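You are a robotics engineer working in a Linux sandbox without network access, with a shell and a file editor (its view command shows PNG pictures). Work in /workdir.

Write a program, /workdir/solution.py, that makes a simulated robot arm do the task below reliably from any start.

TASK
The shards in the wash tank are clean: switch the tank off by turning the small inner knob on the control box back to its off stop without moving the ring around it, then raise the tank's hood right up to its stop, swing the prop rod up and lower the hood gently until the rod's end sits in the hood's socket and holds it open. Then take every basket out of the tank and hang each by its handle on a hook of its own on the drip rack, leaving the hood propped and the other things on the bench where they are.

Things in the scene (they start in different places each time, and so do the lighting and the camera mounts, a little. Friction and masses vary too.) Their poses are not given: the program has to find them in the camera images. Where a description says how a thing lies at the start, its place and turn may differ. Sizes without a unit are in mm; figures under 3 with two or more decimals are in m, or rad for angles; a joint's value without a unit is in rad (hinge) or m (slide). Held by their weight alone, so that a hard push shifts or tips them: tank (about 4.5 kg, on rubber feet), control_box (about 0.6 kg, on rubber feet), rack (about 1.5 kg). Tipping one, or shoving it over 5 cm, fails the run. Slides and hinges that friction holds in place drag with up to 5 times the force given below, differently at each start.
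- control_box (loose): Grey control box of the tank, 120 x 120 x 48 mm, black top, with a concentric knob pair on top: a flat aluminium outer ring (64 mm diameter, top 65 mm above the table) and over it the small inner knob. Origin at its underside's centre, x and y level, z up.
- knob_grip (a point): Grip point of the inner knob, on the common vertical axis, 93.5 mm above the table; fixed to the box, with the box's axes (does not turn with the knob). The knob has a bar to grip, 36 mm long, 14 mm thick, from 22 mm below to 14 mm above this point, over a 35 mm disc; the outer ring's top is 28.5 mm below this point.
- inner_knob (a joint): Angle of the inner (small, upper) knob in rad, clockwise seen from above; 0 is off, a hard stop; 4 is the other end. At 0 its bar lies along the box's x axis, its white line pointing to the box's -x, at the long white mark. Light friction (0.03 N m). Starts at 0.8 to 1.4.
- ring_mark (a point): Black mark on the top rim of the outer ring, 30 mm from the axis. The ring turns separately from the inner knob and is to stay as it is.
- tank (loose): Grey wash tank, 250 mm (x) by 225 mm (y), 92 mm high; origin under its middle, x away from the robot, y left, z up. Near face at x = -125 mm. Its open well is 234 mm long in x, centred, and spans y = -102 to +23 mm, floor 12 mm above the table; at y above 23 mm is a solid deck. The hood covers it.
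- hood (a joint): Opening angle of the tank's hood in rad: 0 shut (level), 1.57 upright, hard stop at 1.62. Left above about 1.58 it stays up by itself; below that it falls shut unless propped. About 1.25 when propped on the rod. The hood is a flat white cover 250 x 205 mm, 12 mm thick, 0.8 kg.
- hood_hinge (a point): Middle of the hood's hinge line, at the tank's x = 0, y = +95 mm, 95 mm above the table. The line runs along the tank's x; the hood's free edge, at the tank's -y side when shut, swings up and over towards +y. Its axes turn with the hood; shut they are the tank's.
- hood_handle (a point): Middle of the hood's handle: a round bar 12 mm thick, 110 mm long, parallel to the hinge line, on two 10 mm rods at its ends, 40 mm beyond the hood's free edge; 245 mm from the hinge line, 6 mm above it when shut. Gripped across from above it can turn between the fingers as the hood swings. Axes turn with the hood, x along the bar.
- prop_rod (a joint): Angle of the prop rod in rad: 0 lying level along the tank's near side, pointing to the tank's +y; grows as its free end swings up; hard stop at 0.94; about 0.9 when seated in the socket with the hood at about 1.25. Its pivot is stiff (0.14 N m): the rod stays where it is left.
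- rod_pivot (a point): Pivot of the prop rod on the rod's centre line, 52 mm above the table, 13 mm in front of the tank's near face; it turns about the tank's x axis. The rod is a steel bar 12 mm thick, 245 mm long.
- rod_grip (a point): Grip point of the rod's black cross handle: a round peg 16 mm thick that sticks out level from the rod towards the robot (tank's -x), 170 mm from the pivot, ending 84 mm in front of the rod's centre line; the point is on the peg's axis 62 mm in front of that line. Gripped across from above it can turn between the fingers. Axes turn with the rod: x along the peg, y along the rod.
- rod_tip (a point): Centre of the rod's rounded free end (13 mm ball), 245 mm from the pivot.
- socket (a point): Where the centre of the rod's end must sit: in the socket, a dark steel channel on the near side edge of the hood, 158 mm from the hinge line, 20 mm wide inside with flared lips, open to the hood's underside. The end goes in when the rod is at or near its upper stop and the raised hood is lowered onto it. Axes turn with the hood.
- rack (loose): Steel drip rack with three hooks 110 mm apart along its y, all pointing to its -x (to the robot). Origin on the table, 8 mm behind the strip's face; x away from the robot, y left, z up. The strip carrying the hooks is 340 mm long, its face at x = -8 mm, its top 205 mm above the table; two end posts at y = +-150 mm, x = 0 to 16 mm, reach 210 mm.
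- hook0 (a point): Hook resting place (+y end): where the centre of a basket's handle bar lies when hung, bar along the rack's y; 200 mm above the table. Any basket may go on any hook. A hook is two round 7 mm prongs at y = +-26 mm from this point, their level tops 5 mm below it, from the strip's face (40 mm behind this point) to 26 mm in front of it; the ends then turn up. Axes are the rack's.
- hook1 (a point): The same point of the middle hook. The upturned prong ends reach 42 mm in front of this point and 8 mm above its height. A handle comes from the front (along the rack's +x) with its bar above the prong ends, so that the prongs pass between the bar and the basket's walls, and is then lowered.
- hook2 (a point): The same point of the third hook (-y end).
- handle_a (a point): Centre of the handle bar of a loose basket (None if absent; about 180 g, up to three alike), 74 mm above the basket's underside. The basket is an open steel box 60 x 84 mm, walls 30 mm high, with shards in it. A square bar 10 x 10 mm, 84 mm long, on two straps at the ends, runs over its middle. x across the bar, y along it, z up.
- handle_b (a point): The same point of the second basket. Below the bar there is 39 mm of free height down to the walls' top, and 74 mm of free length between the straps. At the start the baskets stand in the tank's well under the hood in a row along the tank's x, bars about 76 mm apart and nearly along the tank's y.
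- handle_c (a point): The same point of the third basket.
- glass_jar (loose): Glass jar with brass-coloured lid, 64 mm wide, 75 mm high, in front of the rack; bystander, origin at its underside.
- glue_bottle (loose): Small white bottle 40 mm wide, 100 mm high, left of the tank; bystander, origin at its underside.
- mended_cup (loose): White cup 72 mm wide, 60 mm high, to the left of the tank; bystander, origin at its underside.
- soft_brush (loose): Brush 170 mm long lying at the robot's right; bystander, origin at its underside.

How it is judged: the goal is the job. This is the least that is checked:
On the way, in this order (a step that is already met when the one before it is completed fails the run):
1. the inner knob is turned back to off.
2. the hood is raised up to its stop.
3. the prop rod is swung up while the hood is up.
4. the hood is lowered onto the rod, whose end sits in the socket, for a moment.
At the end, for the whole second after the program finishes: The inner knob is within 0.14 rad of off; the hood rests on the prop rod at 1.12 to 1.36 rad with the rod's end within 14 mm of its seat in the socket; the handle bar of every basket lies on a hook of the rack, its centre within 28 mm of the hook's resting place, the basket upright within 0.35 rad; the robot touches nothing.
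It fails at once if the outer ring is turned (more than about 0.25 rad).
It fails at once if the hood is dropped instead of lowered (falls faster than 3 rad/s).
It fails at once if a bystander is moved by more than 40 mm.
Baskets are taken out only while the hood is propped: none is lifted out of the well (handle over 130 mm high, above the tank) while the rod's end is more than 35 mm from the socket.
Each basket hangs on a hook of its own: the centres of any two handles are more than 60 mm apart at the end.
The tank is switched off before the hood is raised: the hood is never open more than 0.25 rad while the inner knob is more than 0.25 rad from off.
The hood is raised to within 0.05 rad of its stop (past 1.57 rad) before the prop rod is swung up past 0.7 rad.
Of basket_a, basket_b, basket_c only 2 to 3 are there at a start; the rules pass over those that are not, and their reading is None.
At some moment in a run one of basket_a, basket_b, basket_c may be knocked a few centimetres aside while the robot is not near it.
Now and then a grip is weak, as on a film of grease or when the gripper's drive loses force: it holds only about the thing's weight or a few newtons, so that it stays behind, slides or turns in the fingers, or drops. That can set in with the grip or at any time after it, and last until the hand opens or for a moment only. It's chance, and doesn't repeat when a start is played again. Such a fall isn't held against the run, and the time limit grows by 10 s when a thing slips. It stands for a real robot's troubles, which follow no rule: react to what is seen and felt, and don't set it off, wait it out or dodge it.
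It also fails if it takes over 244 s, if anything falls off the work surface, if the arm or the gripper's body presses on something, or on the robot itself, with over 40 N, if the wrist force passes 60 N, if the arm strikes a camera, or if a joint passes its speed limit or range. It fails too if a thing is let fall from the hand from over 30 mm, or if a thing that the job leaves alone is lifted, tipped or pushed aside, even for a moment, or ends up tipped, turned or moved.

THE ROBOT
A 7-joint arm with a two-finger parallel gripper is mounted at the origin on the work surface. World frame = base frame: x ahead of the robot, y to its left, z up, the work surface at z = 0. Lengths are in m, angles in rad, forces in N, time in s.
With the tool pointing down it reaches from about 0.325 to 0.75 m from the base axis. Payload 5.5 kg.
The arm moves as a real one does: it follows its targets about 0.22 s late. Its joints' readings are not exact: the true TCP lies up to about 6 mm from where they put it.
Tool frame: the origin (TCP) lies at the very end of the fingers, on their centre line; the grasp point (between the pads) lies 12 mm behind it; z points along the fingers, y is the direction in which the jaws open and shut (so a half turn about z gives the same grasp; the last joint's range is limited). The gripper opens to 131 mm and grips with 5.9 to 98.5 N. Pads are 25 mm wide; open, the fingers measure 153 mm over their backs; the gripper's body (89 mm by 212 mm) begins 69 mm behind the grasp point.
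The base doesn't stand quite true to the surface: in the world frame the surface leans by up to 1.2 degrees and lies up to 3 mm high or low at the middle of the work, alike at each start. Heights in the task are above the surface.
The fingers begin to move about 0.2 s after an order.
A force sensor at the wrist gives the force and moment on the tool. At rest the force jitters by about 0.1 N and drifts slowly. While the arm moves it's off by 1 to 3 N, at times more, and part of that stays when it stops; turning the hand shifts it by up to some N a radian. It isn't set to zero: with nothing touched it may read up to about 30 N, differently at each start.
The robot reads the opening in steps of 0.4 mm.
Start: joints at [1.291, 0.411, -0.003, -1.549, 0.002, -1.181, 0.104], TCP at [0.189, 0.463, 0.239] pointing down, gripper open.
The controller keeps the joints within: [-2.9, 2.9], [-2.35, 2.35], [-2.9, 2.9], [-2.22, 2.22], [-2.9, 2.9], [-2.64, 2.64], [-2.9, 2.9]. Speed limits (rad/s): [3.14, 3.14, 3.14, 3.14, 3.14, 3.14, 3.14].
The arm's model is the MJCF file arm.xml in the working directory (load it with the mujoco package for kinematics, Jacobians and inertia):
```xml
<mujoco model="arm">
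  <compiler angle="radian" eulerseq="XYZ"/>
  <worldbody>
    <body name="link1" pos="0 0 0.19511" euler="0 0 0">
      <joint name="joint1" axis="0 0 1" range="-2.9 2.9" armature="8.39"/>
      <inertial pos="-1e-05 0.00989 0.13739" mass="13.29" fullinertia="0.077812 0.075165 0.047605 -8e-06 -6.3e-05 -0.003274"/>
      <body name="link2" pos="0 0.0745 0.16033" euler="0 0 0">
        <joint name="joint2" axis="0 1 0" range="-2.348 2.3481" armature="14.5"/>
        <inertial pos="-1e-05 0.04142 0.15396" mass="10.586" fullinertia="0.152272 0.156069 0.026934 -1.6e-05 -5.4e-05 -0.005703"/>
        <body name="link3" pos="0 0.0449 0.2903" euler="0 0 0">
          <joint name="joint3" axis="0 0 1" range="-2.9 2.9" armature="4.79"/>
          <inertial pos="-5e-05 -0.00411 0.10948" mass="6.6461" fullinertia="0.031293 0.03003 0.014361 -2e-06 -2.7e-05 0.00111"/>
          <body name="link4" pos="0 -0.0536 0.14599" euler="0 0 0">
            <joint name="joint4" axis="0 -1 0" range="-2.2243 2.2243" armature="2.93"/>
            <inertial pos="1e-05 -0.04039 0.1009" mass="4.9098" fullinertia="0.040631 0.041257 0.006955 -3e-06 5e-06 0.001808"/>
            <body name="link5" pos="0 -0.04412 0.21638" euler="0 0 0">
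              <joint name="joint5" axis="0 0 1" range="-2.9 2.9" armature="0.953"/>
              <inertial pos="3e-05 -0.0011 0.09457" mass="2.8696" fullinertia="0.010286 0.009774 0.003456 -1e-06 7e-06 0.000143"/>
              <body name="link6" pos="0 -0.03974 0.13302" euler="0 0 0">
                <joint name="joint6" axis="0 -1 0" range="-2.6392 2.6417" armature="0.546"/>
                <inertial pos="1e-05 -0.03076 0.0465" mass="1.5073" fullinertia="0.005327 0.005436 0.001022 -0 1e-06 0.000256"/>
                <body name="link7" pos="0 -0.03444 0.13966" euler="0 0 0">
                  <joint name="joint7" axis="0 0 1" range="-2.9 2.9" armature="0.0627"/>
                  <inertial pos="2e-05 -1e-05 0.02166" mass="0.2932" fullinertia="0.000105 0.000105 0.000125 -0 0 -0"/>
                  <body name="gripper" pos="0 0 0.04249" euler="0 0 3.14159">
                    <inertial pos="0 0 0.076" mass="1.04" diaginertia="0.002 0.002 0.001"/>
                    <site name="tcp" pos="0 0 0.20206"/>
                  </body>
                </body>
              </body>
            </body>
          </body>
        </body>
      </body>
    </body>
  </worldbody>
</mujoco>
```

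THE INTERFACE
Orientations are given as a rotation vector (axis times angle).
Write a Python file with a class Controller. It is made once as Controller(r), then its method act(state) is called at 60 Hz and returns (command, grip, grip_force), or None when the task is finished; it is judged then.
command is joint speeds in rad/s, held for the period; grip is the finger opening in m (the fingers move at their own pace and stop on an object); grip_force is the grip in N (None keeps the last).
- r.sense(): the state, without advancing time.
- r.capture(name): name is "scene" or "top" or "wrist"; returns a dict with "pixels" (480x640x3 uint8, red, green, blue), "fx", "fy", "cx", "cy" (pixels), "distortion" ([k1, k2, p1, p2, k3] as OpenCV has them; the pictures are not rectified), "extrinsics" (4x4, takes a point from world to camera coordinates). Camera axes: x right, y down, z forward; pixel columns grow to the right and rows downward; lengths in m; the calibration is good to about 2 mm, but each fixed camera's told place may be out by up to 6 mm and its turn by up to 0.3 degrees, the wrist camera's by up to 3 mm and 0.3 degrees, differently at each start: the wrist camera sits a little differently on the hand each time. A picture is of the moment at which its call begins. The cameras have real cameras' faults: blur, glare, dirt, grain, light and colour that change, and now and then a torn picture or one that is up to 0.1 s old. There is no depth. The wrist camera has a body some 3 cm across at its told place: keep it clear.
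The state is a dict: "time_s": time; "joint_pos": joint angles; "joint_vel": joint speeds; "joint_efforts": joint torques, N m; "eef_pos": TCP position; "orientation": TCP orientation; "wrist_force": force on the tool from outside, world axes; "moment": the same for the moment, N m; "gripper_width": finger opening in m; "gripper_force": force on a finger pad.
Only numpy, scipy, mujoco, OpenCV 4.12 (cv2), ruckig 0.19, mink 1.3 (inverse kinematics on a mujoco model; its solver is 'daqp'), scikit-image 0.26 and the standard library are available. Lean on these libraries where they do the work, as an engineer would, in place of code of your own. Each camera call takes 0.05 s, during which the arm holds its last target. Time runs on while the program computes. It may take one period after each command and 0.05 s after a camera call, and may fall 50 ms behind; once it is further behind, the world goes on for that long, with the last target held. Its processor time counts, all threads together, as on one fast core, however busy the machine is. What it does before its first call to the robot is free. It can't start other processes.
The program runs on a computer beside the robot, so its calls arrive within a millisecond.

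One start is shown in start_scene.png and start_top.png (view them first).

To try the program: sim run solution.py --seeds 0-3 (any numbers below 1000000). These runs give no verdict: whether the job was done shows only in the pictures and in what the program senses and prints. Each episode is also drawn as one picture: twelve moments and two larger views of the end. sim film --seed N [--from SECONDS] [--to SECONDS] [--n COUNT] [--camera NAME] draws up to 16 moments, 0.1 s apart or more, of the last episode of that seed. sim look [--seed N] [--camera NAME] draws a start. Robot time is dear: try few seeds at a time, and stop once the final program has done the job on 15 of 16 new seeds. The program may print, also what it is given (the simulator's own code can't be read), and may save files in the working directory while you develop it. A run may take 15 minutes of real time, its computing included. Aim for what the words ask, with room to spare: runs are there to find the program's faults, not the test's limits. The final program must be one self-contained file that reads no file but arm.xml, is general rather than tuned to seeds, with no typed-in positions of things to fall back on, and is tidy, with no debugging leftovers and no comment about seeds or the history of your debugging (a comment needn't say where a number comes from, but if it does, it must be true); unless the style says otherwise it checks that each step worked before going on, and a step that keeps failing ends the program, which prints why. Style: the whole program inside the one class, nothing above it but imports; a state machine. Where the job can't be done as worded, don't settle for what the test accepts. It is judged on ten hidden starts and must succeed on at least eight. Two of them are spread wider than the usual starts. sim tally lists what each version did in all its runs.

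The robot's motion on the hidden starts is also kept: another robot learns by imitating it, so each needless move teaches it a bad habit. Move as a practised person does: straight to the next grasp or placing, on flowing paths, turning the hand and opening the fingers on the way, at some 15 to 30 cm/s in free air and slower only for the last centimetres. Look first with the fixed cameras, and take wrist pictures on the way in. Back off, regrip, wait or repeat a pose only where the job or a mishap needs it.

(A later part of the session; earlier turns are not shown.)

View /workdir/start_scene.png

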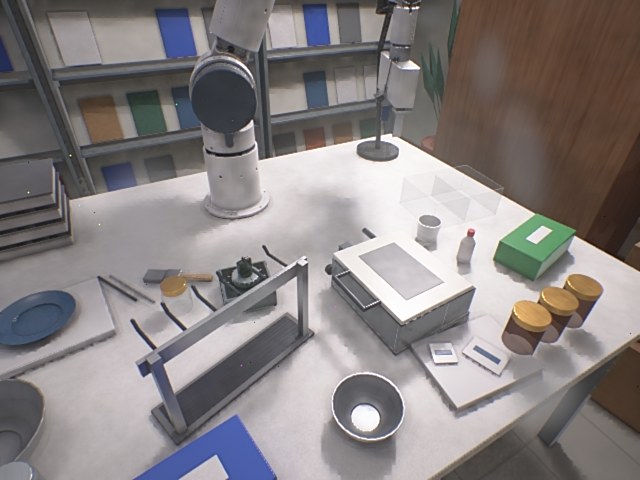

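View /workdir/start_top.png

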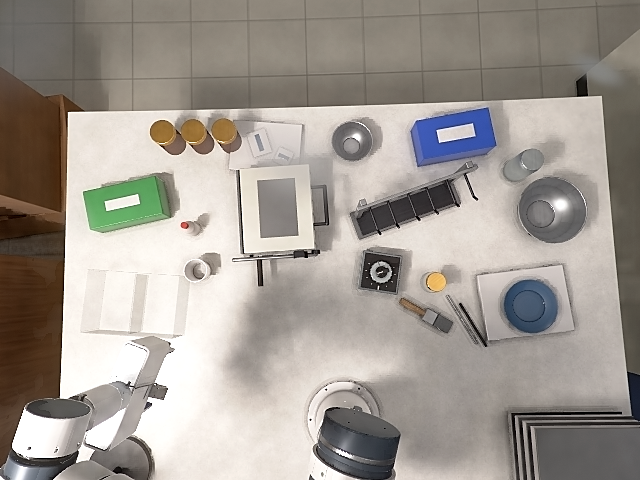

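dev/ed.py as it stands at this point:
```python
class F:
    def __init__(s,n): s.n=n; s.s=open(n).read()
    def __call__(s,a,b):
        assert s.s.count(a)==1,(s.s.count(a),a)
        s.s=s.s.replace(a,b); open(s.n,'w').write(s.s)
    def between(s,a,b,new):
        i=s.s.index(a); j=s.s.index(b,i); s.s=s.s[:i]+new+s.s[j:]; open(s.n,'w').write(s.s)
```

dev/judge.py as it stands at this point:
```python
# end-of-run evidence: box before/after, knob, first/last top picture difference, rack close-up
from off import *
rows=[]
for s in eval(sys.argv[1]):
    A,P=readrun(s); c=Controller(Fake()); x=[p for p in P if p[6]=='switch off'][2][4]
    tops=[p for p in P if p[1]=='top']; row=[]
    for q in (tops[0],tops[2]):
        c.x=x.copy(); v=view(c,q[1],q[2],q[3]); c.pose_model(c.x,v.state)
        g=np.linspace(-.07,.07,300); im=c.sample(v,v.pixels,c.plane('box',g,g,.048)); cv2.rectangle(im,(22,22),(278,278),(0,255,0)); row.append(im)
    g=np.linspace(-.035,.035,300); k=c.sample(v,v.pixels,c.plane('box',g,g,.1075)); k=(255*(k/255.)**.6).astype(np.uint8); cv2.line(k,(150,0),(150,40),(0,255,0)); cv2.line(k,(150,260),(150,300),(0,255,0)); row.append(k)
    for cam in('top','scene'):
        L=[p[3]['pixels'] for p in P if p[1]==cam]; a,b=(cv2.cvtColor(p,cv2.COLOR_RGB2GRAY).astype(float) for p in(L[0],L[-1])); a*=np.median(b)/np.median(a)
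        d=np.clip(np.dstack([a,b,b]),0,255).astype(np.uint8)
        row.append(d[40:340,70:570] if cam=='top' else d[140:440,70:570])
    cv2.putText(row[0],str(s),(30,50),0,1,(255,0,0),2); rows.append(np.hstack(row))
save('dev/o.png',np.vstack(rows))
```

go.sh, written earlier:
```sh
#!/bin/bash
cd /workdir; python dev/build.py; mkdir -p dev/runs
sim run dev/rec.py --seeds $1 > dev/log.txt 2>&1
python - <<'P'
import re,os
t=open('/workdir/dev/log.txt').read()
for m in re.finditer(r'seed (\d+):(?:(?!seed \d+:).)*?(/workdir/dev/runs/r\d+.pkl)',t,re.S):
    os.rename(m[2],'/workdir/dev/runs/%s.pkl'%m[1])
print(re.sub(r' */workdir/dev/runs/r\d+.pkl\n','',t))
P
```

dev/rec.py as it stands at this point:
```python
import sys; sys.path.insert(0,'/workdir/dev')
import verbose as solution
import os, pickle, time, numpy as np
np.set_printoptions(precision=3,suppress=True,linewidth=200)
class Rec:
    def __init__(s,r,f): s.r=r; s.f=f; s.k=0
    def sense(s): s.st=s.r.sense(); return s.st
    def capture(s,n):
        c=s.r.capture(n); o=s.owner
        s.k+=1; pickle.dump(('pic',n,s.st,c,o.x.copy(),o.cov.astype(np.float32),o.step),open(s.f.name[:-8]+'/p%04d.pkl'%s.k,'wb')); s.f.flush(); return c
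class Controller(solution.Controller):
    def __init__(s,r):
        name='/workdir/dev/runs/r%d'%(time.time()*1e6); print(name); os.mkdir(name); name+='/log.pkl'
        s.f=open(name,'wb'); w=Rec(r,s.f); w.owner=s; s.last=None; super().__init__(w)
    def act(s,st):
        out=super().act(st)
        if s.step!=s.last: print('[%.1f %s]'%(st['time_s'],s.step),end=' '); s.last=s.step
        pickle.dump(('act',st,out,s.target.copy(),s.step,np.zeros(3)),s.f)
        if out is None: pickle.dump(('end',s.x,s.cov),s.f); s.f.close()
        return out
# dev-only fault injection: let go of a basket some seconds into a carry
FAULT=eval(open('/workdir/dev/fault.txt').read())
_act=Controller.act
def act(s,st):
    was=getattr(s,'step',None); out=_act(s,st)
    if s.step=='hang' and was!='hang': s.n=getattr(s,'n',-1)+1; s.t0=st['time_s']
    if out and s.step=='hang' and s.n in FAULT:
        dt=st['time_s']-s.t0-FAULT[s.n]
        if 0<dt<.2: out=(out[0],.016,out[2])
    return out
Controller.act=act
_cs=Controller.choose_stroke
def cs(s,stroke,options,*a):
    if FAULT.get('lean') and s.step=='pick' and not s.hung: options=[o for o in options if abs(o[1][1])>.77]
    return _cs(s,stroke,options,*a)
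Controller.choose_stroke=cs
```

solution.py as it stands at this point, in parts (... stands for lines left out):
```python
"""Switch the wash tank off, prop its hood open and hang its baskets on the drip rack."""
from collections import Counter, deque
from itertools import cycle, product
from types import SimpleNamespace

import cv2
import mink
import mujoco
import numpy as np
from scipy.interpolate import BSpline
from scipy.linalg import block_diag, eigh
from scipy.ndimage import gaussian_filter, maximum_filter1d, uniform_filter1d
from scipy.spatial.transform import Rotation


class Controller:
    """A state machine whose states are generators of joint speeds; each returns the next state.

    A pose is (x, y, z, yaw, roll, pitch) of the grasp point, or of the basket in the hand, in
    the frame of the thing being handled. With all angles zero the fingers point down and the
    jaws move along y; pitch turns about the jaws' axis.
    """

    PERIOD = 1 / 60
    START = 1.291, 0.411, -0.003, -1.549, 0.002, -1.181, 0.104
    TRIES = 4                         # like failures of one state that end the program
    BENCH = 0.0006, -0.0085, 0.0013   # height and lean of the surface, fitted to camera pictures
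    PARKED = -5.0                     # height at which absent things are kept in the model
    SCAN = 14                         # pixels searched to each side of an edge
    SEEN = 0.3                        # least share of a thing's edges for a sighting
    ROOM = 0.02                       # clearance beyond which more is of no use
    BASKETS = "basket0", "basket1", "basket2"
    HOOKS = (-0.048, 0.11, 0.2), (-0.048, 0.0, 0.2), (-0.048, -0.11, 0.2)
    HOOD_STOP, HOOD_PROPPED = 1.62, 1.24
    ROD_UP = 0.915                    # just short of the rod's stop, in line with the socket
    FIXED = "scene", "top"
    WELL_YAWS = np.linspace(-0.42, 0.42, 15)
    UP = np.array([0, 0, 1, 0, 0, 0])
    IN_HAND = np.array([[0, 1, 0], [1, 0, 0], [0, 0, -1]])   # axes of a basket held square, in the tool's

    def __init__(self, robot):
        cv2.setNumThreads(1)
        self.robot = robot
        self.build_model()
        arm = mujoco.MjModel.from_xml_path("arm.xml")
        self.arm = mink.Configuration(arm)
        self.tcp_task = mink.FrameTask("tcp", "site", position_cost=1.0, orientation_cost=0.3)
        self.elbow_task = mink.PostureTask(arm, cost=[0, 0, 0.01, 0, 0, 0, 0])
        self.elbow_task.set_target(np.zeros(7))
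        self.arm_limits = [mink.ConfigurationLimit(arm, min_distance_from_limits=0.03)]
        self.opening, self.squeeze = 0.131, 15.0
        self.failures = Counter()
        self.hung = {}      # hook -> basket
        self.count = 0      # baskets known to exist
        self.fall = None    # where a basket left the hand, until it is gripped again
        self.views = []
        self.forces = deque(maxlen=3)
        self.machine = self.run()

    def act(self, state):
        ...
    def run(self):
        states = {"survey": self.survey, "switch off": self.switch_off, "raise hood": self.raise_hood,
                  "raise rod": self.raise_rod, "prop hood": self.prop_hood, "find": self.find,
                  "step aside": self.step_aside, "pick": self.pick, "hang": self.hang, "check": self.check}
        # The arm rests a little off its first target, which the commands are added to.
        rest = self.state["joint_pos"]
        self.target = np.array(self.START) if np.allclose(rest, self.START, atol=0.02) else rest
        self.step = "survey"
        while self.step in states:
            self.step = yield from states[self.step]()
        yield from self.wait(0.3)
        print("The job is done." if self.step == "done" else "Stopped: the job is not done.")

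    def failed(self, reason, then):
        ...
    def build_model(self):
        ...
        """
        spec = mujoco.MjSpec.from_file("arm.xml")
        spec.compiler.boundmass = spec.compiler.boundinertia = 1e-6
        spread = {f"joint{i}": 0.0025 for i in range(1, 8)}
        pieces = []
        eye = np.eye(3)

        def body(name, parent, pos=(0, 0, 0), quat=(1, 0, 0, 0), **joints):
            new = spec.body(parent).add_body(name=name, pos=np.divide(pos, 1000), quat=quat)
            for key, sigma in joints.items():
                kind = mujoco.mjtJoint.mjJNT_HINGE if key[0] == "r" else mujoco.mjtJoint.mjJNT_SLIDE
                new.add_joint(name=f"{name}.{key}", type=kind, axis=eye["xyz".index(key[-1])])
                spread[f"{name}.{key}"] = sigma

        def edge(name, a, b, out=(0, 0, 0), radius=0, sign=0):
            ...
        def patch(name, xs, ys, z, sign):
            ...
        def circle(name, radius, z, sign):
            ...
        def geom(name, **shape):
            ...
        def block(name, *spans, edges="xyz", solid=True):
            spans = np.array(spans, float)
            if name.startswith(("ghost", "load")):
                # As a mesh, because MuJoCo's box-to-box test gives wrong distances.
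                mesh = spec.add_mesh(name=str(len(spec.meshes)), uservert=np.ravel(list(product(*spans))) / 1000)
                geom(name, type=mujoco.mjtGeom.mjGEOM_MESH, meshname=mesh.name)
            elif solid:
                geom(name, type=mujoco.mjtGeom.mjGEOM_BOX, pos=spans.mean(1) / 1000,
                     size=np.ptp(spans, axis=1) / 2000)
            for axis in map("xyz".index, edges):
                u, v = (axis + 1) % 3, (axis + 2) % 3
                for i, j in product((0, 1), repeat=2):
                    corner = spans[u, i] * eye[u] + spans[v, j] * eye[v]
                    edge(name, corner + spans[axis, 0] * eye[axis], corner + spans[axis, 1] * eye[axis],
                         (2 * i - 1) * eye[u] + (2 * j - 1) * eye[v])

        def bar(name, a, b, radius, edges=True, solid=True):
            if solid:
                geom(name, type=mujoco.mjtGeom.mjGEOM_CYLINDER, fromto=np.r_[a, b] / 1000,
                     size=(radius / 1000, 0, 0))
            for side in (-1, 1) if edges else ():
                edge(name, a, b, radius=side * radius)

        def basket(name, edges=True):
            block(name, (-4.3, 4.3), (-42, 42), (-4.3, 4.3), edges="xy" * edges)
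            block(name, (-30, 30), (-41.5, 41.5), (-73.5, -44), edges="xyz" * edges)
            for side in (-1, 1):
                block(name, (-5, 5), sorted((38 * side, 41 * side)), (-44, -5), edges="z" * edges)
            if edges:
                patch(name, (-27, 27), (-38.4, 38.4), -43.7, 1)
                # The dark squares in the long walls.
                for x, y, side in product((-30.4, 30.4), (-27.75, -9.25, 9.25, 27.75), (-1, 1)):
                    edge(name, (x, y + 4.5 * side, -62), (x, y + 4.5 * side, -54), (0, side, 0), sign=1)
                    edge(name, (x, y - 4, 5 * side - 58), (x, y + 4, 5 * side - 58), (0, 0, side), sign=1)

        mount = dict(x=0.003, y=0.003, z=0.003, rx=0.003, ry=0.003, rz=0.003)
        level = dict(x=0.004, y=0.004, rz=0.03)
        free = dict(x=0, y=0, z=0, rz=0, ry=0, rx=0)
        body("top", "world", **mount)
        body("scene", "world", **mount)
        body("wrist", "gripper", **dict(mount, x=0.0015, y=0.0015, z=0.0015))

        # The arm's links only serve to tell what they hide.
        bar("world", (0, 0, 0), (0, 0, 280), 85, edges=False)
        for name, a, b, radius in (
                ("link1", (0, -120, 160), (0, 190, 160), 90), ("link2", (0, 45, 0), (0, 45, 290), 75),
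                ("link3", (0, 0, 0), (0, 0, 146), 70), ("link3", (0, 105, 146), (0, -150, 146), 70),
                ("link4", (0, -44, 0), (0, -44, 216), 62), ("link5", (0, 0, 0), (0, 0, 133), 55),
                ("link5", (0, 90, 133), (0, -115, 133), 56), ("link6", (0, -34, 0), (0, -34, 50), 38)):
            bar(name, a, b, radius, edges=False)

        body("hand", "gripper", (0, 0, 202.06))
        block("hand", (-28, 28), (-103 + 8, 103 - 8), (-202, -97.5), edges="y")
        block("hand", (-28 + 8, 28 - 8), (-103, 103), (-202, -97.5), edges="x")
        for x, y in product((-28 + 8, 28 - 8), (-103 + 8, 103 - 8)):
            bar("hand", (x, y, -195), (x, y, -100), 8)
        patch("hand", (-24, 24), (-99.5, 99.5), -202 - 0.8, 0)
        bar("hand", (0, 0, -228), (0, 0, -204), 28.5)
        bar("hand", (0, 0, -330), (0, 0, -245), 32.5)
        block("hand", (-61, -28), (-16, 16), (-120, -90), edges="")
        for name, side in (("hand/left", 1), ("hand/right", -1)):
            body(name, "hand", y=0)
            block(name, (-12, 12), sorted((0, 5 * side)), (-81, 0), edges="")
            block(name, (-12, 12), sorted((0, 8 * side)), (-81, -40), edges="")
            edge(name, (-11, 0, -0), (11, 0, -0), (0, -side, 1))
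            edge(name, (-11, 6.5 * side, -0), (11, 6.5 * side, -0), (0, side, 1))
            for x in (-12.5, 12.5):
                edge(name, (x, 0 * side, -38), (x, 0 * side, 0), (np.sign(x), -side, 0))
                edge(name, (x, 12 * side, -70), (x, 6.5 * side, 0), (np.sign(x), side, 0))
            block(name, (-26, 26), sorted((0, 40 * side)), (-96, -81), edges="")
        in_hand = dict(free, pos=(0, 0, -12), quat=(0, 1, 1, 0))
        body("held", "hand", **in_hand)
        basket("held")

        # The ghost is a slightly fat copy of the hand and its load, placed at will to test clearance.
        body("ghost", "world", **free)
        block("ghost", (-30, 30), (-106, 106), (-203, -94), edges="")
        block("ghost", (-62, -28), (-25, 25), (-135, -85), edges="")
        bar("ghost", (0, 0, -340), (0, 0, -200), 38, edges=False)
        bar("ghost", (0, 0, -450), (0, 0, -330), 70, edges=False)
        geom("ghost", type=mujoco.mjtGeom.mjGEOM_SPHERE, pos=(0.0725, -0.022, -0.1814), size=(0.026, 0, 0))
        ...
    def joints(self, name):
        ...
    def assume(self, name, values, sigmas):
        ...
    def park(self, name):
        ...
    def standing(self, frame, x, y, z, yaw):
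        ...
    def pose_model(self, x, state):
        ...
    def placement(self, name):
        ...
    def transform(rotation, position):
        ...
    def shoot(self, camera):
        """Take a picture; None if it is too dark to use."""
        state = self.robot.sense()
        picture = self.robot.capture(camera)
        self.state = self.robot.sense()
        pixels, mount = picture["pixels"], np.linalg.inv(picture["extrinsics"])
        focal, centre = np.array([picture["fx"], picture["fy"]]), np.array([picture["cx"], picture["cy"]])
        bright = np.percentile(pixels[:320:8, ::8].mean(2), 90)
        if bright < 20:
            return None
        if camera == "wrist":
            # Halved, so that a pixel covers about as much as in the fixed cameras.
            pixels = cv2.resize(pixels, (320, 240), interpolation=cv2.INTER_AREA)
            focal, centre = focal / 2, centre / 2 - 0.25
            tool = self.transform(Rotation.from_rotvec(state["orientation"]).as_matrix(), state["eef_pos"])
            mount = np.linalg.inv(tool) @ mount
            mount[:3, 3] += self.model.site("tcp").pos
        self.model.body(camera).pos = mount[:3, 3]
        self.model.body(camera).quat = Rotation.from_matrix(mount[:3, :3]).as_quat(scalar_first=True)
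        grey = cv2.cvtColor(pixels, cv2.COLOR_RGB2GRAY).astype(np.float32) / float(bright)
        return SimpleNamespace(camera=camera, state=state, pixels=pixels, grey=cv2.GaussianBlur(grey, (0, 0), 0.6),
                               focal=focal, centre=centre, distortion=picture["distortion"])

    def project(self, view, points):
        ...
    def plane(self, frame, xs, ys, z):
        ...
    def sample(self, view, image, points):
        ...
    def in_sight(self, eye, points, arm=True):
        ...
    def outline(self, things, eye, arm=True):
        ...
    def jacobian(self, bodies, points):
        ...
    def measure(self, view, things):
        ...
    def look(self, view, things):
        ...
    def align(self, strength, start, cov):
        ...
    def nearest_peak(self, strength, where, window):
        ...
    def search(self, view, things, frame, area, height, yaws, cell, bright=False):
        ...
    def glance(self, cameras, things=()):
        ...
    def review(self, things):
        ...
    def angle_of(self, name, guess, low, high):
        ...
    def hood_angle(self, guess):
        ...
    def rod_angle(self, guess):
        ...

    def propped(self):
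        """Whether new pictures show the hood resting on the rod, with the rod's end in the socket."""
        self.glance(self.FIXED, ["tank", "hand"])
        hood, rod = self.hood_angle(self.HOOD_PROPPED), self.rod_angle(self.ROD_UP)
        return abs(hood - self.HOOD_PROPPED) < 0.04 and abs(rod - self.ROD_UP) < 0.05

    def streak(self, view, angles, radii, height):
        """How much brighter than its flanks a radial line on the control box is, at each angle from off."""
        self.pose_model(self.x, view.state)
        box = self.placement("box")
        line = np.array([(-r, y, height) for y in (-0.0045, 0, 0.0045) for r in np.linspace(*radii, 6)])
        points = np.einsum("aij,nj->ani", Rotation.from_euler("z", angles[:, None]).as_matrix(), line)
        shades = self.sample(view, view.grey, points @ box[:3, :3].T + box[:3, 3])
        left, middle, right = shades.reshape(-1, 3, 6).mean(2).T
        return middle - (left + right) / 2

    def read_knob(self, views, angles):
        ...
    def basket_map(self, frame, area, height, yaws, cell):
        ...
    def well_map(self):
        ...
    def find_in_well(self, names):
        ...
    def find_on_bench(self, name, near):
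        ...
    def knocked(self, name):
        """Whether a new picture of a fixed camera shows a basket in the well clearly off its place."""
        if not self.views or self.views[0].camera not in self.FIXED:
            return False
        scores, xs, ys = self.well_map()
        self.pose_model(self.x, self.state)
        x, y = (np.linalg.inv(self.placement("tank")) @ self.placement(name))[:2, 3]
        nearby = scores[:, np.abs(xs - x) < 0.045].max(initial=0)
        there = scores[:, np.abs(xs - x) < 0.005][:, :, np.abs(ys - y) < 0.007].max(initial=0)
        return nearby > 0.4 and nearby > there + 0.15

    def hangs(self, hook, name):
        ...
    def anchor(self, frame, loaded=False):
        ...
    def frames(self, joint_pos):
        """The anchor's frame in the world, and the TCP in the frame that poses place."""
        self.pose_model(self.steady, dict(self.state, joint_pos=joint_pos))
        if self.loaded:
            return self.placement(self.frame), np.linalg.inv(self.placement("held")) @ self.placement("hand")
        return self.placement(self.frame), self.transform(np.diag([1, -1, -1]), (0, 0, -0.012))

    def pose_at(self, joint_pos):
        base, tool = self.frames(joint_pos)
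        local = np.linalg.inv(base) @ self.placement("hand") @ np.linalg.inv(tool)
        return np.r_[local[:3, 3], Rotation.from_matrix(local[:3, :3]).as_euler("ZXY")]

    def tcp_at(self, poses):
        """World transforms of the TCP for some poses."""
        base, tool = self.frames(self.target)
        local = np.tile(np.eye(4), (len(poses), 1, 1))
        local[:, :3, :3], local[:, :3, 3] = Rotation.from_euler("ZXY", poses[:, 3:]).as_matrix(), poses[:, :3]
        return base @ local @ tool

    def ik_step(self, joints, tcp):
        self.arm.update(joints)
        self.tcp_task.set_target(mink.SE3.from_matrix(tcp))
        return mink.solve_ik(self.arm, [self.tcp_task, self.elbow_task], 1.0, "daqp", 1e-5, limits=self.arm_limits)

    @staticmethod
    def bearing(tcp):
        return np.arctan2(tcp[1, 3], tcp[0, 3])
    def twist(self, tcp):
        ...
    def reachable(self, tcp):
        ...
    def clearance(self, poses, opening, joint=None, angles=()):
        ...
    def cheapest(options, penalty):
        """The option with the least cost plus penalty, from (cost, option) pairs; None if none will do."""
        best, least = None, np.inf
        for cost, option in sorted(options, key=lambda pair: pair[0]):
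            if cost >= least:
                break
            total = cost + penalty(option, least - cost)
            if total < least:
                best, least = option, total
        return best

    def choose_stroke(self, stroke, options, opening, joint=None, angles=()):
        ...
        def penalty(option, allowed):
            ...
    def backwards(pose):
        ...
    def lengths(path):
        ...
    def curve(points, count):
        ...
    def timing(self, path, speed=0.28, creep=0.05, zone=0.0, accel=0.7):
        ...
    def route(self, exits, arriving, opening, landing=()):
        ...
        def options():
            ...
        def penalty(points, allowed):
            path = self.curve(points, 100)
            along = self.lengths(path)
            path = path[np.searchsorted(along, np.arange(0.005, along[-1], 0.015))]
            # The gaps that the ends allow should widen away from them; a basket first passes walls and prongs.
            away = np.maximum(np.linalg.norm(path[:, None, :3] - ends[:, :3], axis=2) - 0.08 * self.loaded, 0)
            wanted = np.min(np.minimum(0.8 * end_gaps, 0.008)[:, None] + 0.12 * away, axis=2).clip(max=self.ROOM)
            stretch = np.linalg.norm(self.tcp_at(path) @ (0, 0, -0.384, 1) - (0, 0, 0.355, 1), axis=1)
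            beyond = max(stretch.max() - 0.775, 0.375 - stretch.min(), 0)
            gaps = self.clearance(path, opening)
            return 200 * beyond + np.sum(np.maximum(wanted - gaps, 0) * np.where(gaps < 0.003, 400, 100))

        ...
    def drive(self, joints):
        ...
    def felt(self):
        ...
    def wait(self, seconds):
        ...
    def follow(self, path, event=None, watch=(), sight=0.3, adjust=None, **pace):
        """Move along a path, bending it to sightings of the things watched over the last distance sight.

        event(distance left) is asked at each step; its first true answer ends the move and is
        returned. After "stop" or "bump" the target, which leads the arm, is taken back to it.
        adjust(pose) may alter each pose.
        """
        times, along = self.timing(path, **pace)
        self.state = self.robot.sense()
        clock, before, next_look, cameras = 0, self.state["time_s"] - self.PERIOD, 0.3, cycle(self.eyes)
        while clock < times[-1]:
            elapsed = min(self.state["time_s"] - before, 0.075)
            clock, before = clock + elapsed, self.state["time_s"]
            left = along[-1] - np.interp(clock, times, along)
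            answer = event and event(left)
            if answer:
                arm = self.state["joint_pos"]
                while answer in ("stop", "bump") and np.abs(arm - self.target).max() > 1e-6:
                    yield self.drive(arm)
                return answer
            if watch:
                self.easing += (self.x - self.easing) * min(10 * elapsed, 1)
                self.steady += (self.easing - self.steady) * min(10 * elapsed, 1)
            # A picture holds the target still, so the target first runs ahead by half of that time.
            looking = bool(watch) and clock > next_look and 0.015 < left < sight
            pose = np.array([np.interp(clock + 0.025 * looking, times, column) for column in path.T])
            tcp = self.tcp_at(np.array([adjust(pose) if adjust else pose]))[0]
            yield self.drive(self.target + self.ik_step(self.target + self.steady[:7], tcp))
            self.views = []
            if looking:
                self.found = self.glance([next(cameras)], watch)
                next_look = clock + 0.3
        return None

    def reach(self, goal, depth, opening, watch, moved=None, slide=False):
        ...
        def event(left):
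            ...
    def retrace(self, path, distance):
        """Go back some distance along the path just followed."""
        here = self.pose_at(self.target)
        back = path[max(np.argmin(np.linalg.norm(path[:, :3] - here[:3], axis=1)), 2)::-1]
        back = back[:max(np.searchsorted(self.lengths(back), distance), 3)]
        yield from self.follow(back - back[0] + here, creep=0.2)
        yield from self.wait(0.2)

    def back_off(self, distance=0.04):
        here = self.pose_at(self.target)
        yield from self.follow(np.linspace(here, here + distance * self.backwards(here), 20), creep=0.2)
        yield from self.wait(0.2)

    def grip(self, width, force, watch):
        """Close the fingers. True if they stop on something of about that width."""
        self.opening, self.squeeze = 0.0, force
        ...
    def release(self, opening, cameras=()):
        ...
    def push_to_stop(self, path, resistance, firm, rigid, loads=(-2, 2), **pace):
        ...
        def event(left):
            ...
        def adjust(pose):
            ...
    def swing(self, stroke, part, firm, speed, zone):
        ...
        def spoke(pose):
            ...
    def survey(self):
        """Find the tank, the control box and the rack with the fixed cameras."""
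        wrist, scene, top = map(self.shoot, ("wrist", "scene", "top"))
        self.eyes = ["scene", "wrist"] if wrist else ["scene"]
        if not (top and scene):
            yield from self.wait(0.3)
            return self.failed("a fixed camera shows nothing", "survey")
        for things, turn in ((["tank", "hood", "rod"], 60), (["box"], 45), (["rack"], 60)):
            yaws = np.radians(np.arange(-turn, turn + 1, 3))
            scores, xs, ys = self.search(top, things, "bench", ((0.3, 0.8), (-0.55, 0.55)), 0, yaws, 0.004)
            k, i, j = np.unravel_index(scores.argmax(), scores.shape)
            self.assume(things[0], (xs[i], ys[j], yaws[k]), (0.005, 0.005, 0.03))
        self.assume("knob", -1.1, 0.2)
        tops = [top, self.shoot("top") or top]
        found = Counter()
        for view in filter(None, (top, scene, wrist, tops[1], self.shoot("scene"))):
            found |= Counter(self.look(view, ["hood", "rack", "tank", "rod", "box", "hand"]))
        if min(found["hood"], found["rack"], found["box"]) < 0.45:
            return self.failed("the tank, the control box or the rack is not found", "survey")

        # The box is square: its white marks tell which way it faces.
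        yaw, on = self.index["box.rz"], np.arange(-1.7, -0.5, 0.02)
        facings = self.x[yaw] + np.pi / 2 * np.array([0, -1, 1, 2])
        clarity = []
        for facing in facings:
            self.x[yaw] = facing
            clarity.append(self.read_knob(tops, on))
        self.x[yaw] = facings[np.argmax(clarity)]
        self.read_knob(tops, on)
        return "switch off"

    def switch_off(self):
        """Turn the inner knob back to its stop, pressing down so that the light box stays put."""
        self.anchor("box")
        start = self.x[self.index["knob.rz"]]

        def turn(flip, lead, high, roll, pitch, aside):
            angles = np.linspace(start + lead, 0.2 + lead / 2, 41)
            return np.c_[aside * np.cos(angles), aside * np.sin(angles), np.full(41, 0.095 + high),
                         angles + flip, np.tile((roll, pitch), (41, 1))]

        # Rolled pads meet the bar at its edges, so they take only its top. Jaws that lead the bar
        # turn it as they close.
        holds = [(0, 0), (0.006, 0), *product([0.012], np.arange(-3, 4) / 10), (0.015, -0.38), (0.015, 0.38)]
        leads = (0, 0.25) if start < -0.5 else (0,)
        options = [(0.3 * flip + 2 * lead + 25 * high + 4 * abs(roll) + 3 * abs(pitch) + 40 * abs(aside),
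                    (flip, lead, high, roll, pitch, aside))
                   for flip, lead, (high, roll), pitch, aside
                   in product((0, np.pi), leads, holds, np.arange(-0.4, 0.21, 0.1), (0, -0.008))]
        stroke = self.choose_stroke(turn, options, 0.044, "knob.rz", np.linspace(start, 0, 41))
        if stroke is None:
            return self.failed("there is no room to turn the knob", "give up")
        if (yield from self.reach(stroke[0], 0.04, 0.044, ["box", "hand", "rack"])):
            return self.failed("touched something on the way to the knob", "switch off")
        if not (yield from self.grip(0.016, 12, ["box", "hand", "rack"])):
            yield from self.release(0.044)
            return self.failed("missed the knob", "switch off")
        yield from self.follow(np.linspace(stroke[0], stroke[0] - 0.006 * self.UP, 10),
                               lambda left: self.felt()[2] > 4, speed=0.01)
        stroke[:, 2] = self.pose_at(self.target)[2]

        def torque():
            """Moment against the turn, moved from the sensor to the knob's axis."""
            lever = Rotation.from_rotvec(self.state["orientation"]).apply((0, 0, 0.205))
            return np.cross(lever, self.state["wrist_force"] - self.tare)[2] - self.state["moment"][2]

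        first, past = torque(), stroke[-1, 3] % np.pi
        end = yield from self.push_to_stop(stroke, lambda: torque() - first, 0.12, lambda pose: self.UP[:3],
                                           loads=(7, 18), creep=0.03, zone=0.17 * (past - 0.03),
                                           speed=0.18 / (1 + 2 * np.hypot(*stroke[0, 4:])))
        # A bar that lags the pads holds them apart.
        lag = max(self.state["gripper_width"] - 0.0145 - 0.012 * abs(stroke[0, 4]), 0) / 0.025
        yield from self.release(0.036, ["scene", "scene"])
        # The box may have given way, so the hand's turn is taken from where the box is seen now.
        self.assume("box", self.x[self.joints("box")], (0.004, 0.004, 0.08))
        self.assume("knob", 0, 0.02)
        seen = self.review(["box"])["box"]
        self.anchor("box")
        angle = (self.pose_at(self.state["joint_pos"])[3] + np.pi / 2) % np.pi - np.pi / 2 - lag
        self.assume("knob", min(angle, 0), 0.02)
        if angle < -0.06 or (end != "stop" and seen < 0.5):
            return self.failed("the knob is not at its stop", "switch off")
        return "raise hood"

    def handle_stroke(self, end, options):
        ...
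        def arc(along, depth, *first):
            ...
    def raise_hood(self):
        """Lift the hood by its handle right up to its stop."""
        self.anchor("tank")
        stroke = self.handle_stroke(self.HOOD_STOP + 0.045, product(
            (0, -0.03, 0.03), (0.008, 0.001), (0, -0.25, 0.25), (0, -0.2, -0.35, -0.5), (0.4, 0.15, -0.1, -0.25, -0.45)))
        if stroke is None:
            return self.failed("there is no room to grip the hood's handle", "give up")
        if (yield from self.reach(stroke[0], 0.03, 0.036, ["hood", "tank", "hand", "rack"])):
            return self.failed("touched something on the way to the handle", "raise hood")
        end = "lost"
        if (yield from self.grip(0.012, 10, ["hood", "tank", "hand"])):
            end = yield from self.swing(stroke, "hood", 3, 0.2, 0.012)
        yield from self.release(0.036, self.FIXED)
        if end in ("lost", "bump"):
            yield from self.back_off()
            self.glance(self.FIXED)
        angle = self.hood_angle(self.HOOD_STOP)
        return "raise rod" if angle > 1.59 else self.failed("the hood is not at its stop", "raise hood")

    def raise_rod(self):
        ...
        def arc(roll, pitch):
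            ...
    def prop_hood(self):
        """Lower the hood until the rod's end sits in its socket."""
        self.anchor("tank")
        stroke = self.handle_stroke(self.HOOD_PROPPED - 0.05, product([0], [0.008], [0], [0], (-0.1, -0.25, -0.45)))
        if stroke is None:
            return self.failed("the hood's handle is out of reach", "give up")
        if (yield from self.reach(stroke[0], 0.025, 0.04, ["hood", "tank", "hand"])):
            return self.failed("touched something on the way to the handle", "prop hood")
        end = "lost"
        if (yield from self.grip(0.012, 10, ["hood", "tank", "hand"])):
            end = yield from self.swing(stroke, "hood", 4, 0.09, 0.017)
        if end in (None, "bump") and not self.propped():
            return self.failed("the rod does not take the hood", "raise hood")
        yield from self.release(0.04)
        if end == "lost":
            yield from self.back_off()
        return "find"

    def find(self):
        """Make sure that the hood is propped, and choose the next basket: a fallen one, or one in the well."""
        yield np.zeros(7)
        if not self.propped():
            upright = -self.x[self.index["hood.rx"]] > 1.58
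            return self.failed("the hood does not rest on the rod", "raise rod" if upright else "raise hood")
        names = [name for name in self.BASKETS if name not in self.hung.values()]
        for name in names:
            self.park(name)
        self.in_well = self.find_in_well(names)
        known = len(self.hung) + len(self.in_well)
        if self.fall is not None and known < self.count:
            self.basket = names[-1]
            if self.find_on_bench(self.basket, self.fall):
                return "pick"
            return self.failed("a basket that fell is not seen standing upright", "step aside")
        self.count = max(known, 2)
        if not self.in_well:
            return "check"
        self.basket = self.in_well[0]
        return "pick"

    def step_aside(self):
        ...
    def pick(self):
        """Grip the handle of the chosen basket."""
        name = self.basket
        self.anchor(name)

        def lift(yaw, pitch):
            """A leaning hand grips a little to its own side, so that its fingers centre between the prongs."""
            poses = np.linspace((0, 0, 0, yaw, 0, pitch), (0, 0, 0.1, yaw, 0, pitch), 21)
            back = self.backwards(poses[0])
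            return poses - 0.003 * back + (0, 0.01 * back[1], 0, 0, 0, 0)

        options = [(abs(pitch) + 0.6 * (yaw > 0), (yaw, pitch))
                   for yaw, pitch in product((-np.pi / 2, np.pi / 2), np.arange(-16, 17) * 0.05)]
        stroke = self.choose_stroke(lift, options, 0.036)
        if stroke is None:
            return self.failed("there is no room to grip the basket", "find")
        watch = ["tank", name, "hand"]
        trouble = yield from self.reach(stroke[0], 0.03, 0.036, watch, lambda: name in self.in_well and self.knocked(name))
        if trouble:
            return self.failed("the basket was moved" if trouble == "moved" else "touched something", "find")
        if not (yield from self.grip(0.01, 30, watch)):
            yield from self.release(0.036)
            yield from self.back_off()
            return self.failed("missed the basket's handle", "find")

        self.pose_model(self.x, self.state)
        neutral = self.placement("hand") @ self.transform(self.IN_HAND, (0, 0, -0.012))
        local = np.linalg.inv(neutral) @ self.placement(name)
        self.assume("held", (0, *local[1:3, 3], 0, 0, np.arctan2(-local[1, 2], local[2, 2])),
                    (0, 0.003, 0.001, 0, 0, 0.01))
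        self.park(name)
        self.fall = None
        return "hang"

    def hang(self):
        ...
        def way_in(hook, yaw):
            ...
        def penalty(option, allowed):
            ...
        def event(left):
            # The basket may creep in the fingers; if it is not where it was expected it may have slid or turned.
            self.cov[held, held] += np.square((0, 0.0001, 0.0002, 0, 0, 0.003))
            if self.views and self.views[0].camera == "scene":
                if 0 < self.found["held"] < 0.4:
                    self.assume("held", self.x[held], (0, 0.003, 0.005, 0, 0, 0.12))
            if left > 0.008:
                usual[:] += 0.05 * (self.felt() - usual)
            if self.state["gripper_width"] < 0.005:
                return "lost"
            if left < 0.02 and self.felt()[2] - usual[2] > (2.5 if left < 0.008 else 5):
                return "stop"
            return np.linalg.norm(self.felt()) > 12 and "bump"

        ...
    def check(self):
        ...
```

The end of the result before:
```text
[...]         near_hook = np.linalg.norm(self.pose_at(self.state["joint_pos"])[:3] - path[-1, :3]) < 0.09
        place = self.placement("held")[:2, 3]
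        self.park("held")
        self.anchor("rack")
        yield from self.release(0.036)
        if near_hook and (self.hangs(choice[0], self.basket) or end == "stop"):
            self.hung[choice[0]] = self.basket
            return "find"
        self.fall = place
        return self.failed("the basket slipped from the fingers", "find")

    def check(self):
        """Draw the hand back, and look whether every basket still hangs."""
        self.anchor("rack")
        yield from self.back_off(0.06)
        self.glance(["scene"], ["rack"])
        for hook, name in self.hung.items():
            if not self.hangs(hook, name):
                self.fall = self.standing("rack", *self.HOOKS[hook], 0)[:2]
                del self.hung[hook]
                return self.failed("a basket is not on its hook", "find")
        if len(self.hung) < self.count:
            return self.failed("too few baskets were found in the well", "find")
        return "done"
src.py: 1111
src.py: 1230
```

```bash
cd /workdir/dev && cat > e10.py <<'E'
from ed import F
s=F('src.py')
s('''"""Switch the wash tank off, prop its hood open and hang its baskets on the drip rack."""
''','')
s('''    """A state machine whose states are generators of joint speeds; each returns the next state.

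''','''    """Switches the wash tank off, props its hood open and hangs its baskets on the drip rack.

    A state machine whose states are generators of joint speeds; each returns the next state.
    A Kalman filter fits the edges of a model of the scene to the camera pictures, so that the
    things and the hand are placed in one frame. Stops and seats are found by feel.

''')
s('''    FIXED = "scene", "top"
    WELL_YAWS = np.linspace(-0.42, 0.42, 15)
''','''    FIXED = "scene", "top"            # the fixed cameras
    WELL_YAWS = np.linspace(-0.42, 0.42, 15)
''')
s('# like failures of one state that end the program','# failures of one kind in one state that end the program')
s('''        self.hung = {}      # hook -> basket
        self.count = 0      # baskets known to exist
        self.fall = None    # where a basket left the hand, until it is gripped again
        self.views = []
''','''        self.eyes = ["scene"]     # cameras used on the way
        self.views = []           # latest pictures
        self.found = Counter()    # share of each thing's edges in the latest picture taken on the way
        self.basket = None        # basket being fetched or carried
        self.in_well = []         # baskets last seen in the well
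        self.hung = {}            # hook -> basket
        self.count = 0            # baskets known to exist
        self.fall = None          # where a basket left the hand, until it is gripped again
        self.anchor("bench")
''')
s("# As a mesh, because MuJoCo's box-to-box test gives wrong distances.","# As a mesh: MuJoCo's box-to-box test is unreliable at a distance.")
s('''        def body(name, parent, pos=(0, 0, 0), quat=(1, 0, 0, 0), **joints):
''','''        def body(name, parent, pos=(0, 0, 0), quat=(1, 0, 0, 0), **joints):
            """Body with slides (x, y, z) and hinges (rx, ry, rz), each given with its uncertainty."""
''')
s('''        def bar(name, a, b, radius, edges=True, solid=True):
            if solid:
                geom(name, type=mujoco.mjtGeom.mjGEOM_CYLINDER, fromto=np.r_[a, b] / 1000,
                     size=(radius / 1000, 0, 0))
''','''        def bar(name, a, b, radius, edges=True):
            geom(name, type=mujoco.mjtGeom.mjGEOM_CYLINDER, fromto=np.r_[a, b] / 1000, size=(radius / 1000, 0, 0))
''')
s('(-103 + 8, 103 - 8), (-202','(-95, 95), (-202'); s('(-28 + 8, 28 - 8), (-103, 103)','(-20, 20), (-103, 103)')
s('product((-28 + 8, 28 - 8), (-103 + 8, 103 - 8))','product((-20, 20), (-95, 95))'); s('-202 - 0.8','-202.8')
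s('(-11, 0, -0), (11, 0, -0)','(-11, 0, 0), (11, 0, 0)'); s('(-11, 6.5 * side, -0), (11, 6.5 * side, -0)','(-11, 6.5 * side, 0), (11, 6.5 * side, 0)')
s('(x, 0 * side, -38), (x, 0 * side, 0)','(x, 0, -38), (x, 0, 0)'); s('8.5 + 0.5','9')
s('# The ghost is a slightly fat copy of the hand and its load, placed at will to test clearance.','# The ghost is a slightly fat copy of the hand, its camera and its load, placed at will to test clearance.')
s('"""Take a picture; None if it is too dark to use."""','"""Take a picture; None if it is the wrist camera\'s and too dark to use."""')
s('''        bright = np.percentile(pixels[:320:8, ::8].mean(2), 90)
        if bright < 20:
            return None
        if camera == "wrist":
''','''        bright = float(np.percentile(pixels[:320:8, ::8].mean(2), 90))
        if camera == "wrist":
            if bright < 20:
                return None
''')
s('/ float(bright)','/ max(bright, 1)')
s.between('        """Whether new pictures show the hood resting','    def streak(','''        """Whether one of up to two new looks shows the hood resting on the rod, its end in the socket."""
        for _ in range(2):
            self.glance(self.FIXED, ["tank", "hand"])
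            hood, rod = self.hood_angle(self.HOOD_PROPPED), self.rod_angle(self.ROD_UP)
            print("propped %.3f %.3f" % (hood, rod))  # DEBUG
            if abs(hood - self.HOOD_PROPPED) < 0.04 and abs(rod - self.ROD_UP) < 0.05:
                return True
        return False

''')
s('''        self.state = self.robot.sense()
        clock, before''','''        self.state, self.views = self.robot.sense(), []
        clock, before''')
s('''        self.eyes = ["scene", "wrist"] if wrist else ["scene"]
        if not (top and scene):
            yield from self.wait(0.3)
            return self.failed("a fixed camera shows nothing", "survey")
''','''        self.eyes = ["scene", "wrist"] if wrist else ["scene"]
''')
s('self.shoot("top") or top]','self.shoot("top")]')
s('''            return self.failed("the tank, the control box or''','''            yield from self.wait(0.3)
            return self.failed("the tank, the control box or''')
s('''        stroke = self.handle_stroke(self.HOOD_STOP + 0.045, product(
            (0, -0.03, 0.03), (0.008, 0.001), (0, -0.25, 0.25), (0, -0.2, -0.35, -0.5), (0.4, 0.15, -0.1, -0.25, -0.45)))
''','''        options = product((0, -0.03, 0.03), (0.008, 0.001), (0, -0.25, 0.25), (0, -0.2, -0.35, -0.5),
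                          (0.4, 0.15, -0.1, -0.25, -0.45))
        stroke = self.handle_stroke(self.HOOD_STOP + 0.045, options)
''')
s('''        stroke = self.handle_stroke(self.HOOD_PROPPED - 0.05, product([0], [0.008], [0], [0], (-0.1, -0.25, -0.45)))
''','''        options = [(0, 0.008, 0, 0, pitch) for pitch in (-0.1, -0.25, -0.45)]
        stroke = self.handle_stroke(self.HOOD_PROPPED - 0.05, options)
''')
s('''0.036, watch, lambda: name in self.in_well and self.knocked(name))''','''0.036, watch,
                                        lambda: name in self.in_well and self.knocked(name))''')
s.between('            # The basket may creep in','            if left > 0.008:','''            # The basket may creep in the fingers; if it is not seen where expected, it may have slid or turned.
            self.cov[held, held] += np.square((0, 0.0001, 0.0002, 0, 0, 0.003))
            if self.views and self.views[0].camera == "scene" and left > 0.08 and self.found["held"] < 0.4:
                print("unseen %.2f/%.2f" % (left, self.found["held"]), end=" ")  # DEBUG
                self.assume("held", self.x[held], (0, 0.003, 0.005, 0, 0, 0.12))
''')
s('''        def turn(flip, lead, high, roll, pitch, aside):
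''','''        def turn(flip, lead, high, roll, pitch, aside):
            """The stroke runs past off: the stop is found by feel."""
''')
s('''        # Rolled pads meet the bar at its edges, so they take only its top. Jaws that lead the bar
        # turn it as they close.
''','''        # To keep clear of the rack the hand may lean (rolled pads take only the bar's top)
        # and start with its jaws already turned a little ahead of the bar.
''')
s('''        self.pose_model(self.x, self.state)
        neutral =''','''        # The pads centre and square the bar; its place and turn between them are as last seen.
        self.pose_model(self.x, self.state)
        neutral =''')
s('''            stretch = np.linalg.norm(self.tcp_at(path)''','''            # The wrist must stay within the arm's reach from the shoulder.
            stretch = np.linalg.norm(self.tcp_at(path)''')
s('''    def back_off(self, distance=0.04):
''','''    def back_off(self, distance=0.04):
        """Draw the hand back along its fingers."""
''')
s('''    def ik_step(self, joints, tcp):
''','''    def ik_step(self, joints, tcp):
        """Change of the joints that brings the TCP towards a transform."""
''')
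s('''    def pose_at(self, joint_pos):
''','''    def pose_at(self, joint_pos):
        """The pose that some joint readings give."""
''')
s('''        """The option with the least cost plus penalty, from (cost, option) pairs; None if none will do."""
''','''        """The option with the least cost plus penalty, from (cost, option) pairs; None if none will do.

        penalty(option, allowed) may give up with infinity once it exceeds allowed.
        """
''')
s('''            if watch:
                self.easing +=''','''            if watch:
                # New estimates are eased in, so that they do not jerk the arm.
                self.easing +=''')
s('''        self.count = max(known, 2)
''','''        self.count = max(known, self.FEWEST)
''')
s('''    HOOKS = (''','''    FEWEST = 2                        # baskets that there are at least
    HOOKS = (''')
E
python e10.py; awk 'length>120{print FILENAME": "FNR}' src.py; cat > rec.py <<'E'
import sys; sys.path.insert(0,'/workdir/dev')
import verbose as solution
import os, pickle, time, numpy as np
np.set_printoptions(precision=3,suppress=True,linewidth=200)
FAULT=eval(open('/workdir/dev/fault.txt').read())   # {(state, nth entry): (kind, seconds after entry)}
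class Rec:
    def __init__(s,r,f): s.r=r; s.f=f; s.k=0
    def sense(s): s.st=s.r.sense(); return s.st
    def capture(s,n):
        c=s.r.capture(n); o=s.owner
        s.k+=1; pickle.dump(('pic',n,s.st,c,o.x.copy(),o.cov.astype(np.float32),o.step),open(s.f.name[:-8]+'/p%04d.pkl'%s.k,'wb')); s.f.flush(); return c
class Controller(solution.Controller):
    def __init__(s,r):
        name='/workdir/dev/runs/r%d'%(time.time()*1e6); print(name); os.mkdir(name); name+='/log.pkl'
        s.f=open(name,'wb'); w=Rec(r,s.f); w.owner=s; s.last=None; s.n={}; s.fault=None; super().__init__(w)
    def act(s,st):
        kind=s.fault[0] if s.fault and 0<st['time_s']-s.t0-s.fault[1]<.12 else None
        if kind=='bump': st=dict(st,wrist_force=st['wrist_force']+[20,0,0])
        if kind=='shift' and s.fault[1]>0: s.x[s.joints(s.basket)[0]]+=.015; s.fault=None
        out=super().act(st)
        key=(s.step,sum(s.failures.values()),len(s.hung))
        if key!=s.last:
            print('[%.1f %s]'%(st['time_s'],s.step),end=' '); s.last=key; s.n[s.step]=s.n.get(s.step,-1)+1; s.t0=st['time_s']; s.fault=FAULT.get((s.step,s.n[s.step]))
        if kind=='open' and out: out=(out[0],.02,out[2])
        pickle.dump(('act',st,out,s.target.copy(),s.step,np.zeros(3)),s.f)
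        if out is None: pickle.dump(('end',s.x,s.cov),s.f); s.f.close()
        return out
E
echo "{('switch off',0):('bump',3.0),('raise hood',0):('open',2.75),('raise rod',0):('open',3.7),('prop hood',0):('bump',1.5),('pick',0):('shift',1.3),('hang',0):('bump',2.0),('pick',2):('bump',2.4),('hang',2):('open',3.0)}" > fault.txt; ./go.sh 104; echo "{}" > fault.txt; python judge.py "[104]"
```

```text
seed 104: ran (69.98 s, 2.96 s of it while the program computed)
  peaks (forces smoothed over 0.04 s; joint_speed as a share of its limit): {'wrist_N': 30.96, 'joint_speed': 0.36}
  printed:
    [ 0.    -0.     0.107 -1.08  -0.2   -0.   ]
    [0.0 switch off] 3.7 s, switch off: touched something on the way to the knob
    [ 0.    -0.     0.107 -1.08  -0.2   -0.   ]
    [3.7 switch off] knob stop 0.05 0.0 0.69 [-0.002 -0.    -0.025]
    [ 0.001 -0.15   0.093  0.     0.    -0.1  ]
    [8.8 raise hood] hood lost 0.002
    12.9 s, raise hood: the hood is not at its stop
    [ 0.001 -0.15   0.094  0.     0.    -0.1  ]
    [12.8 raise hood] hood stop 1.619
    [18.1 raise rod] rod 0.448
    22.4 s, raise rod: the rod is not up
    [22.4 raise rod] rod 0.932
    [25.7 prop hood] 28.0 s, prop hood: touched something on the way to the handle
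    [28.0 prop hood] prop stop
    [32.3 find] propped 1.240 0.848
    propped 1.237 0.855
    32.9 s, find: the hood does not rest on the rod
    [ 0.001  0.02   0.32   0.     0.    -0.1  ]
    [32.3 raise hood] hood stop 1.641
    [35.7 raise rod] rod 0.922
    [39.3 prop hood] prop stop
    [44.3 find] propped 1.240 0.856
    propped 1.238 0.856
    44.8 s, find: the hood does not rest on the rod
    [ 0.001  0.021  0.321  0.     0.    -0.1  ]
    [44.3 raise hood] hood stop 1.642
    [47.3 raise rod] rod 0.92
    [51.3 prop hood] prop stop
    [56.2 find] propped 1.240 0.856
    propped 1.238 0.856
    56.6 s, find: the hood does not rest on the rod
    [ 0.001  0.021  0.321  0.     0.    -0.1  ]
    [56.3 raise hood] hood stop 1.639
    [59.1 raise rod] rod 0.918
    [62.8 prop hood] prop stop
    [67.8 find] propped 1.237 0.856
    propped 1.237 0.856
    68.1 s, find: the hood does not rest on the rod
    [67.8 give up] Stopped: the job is not done.
seed 104 drawn, picture: /workdir/pics/film_102_104.png
1 run
```

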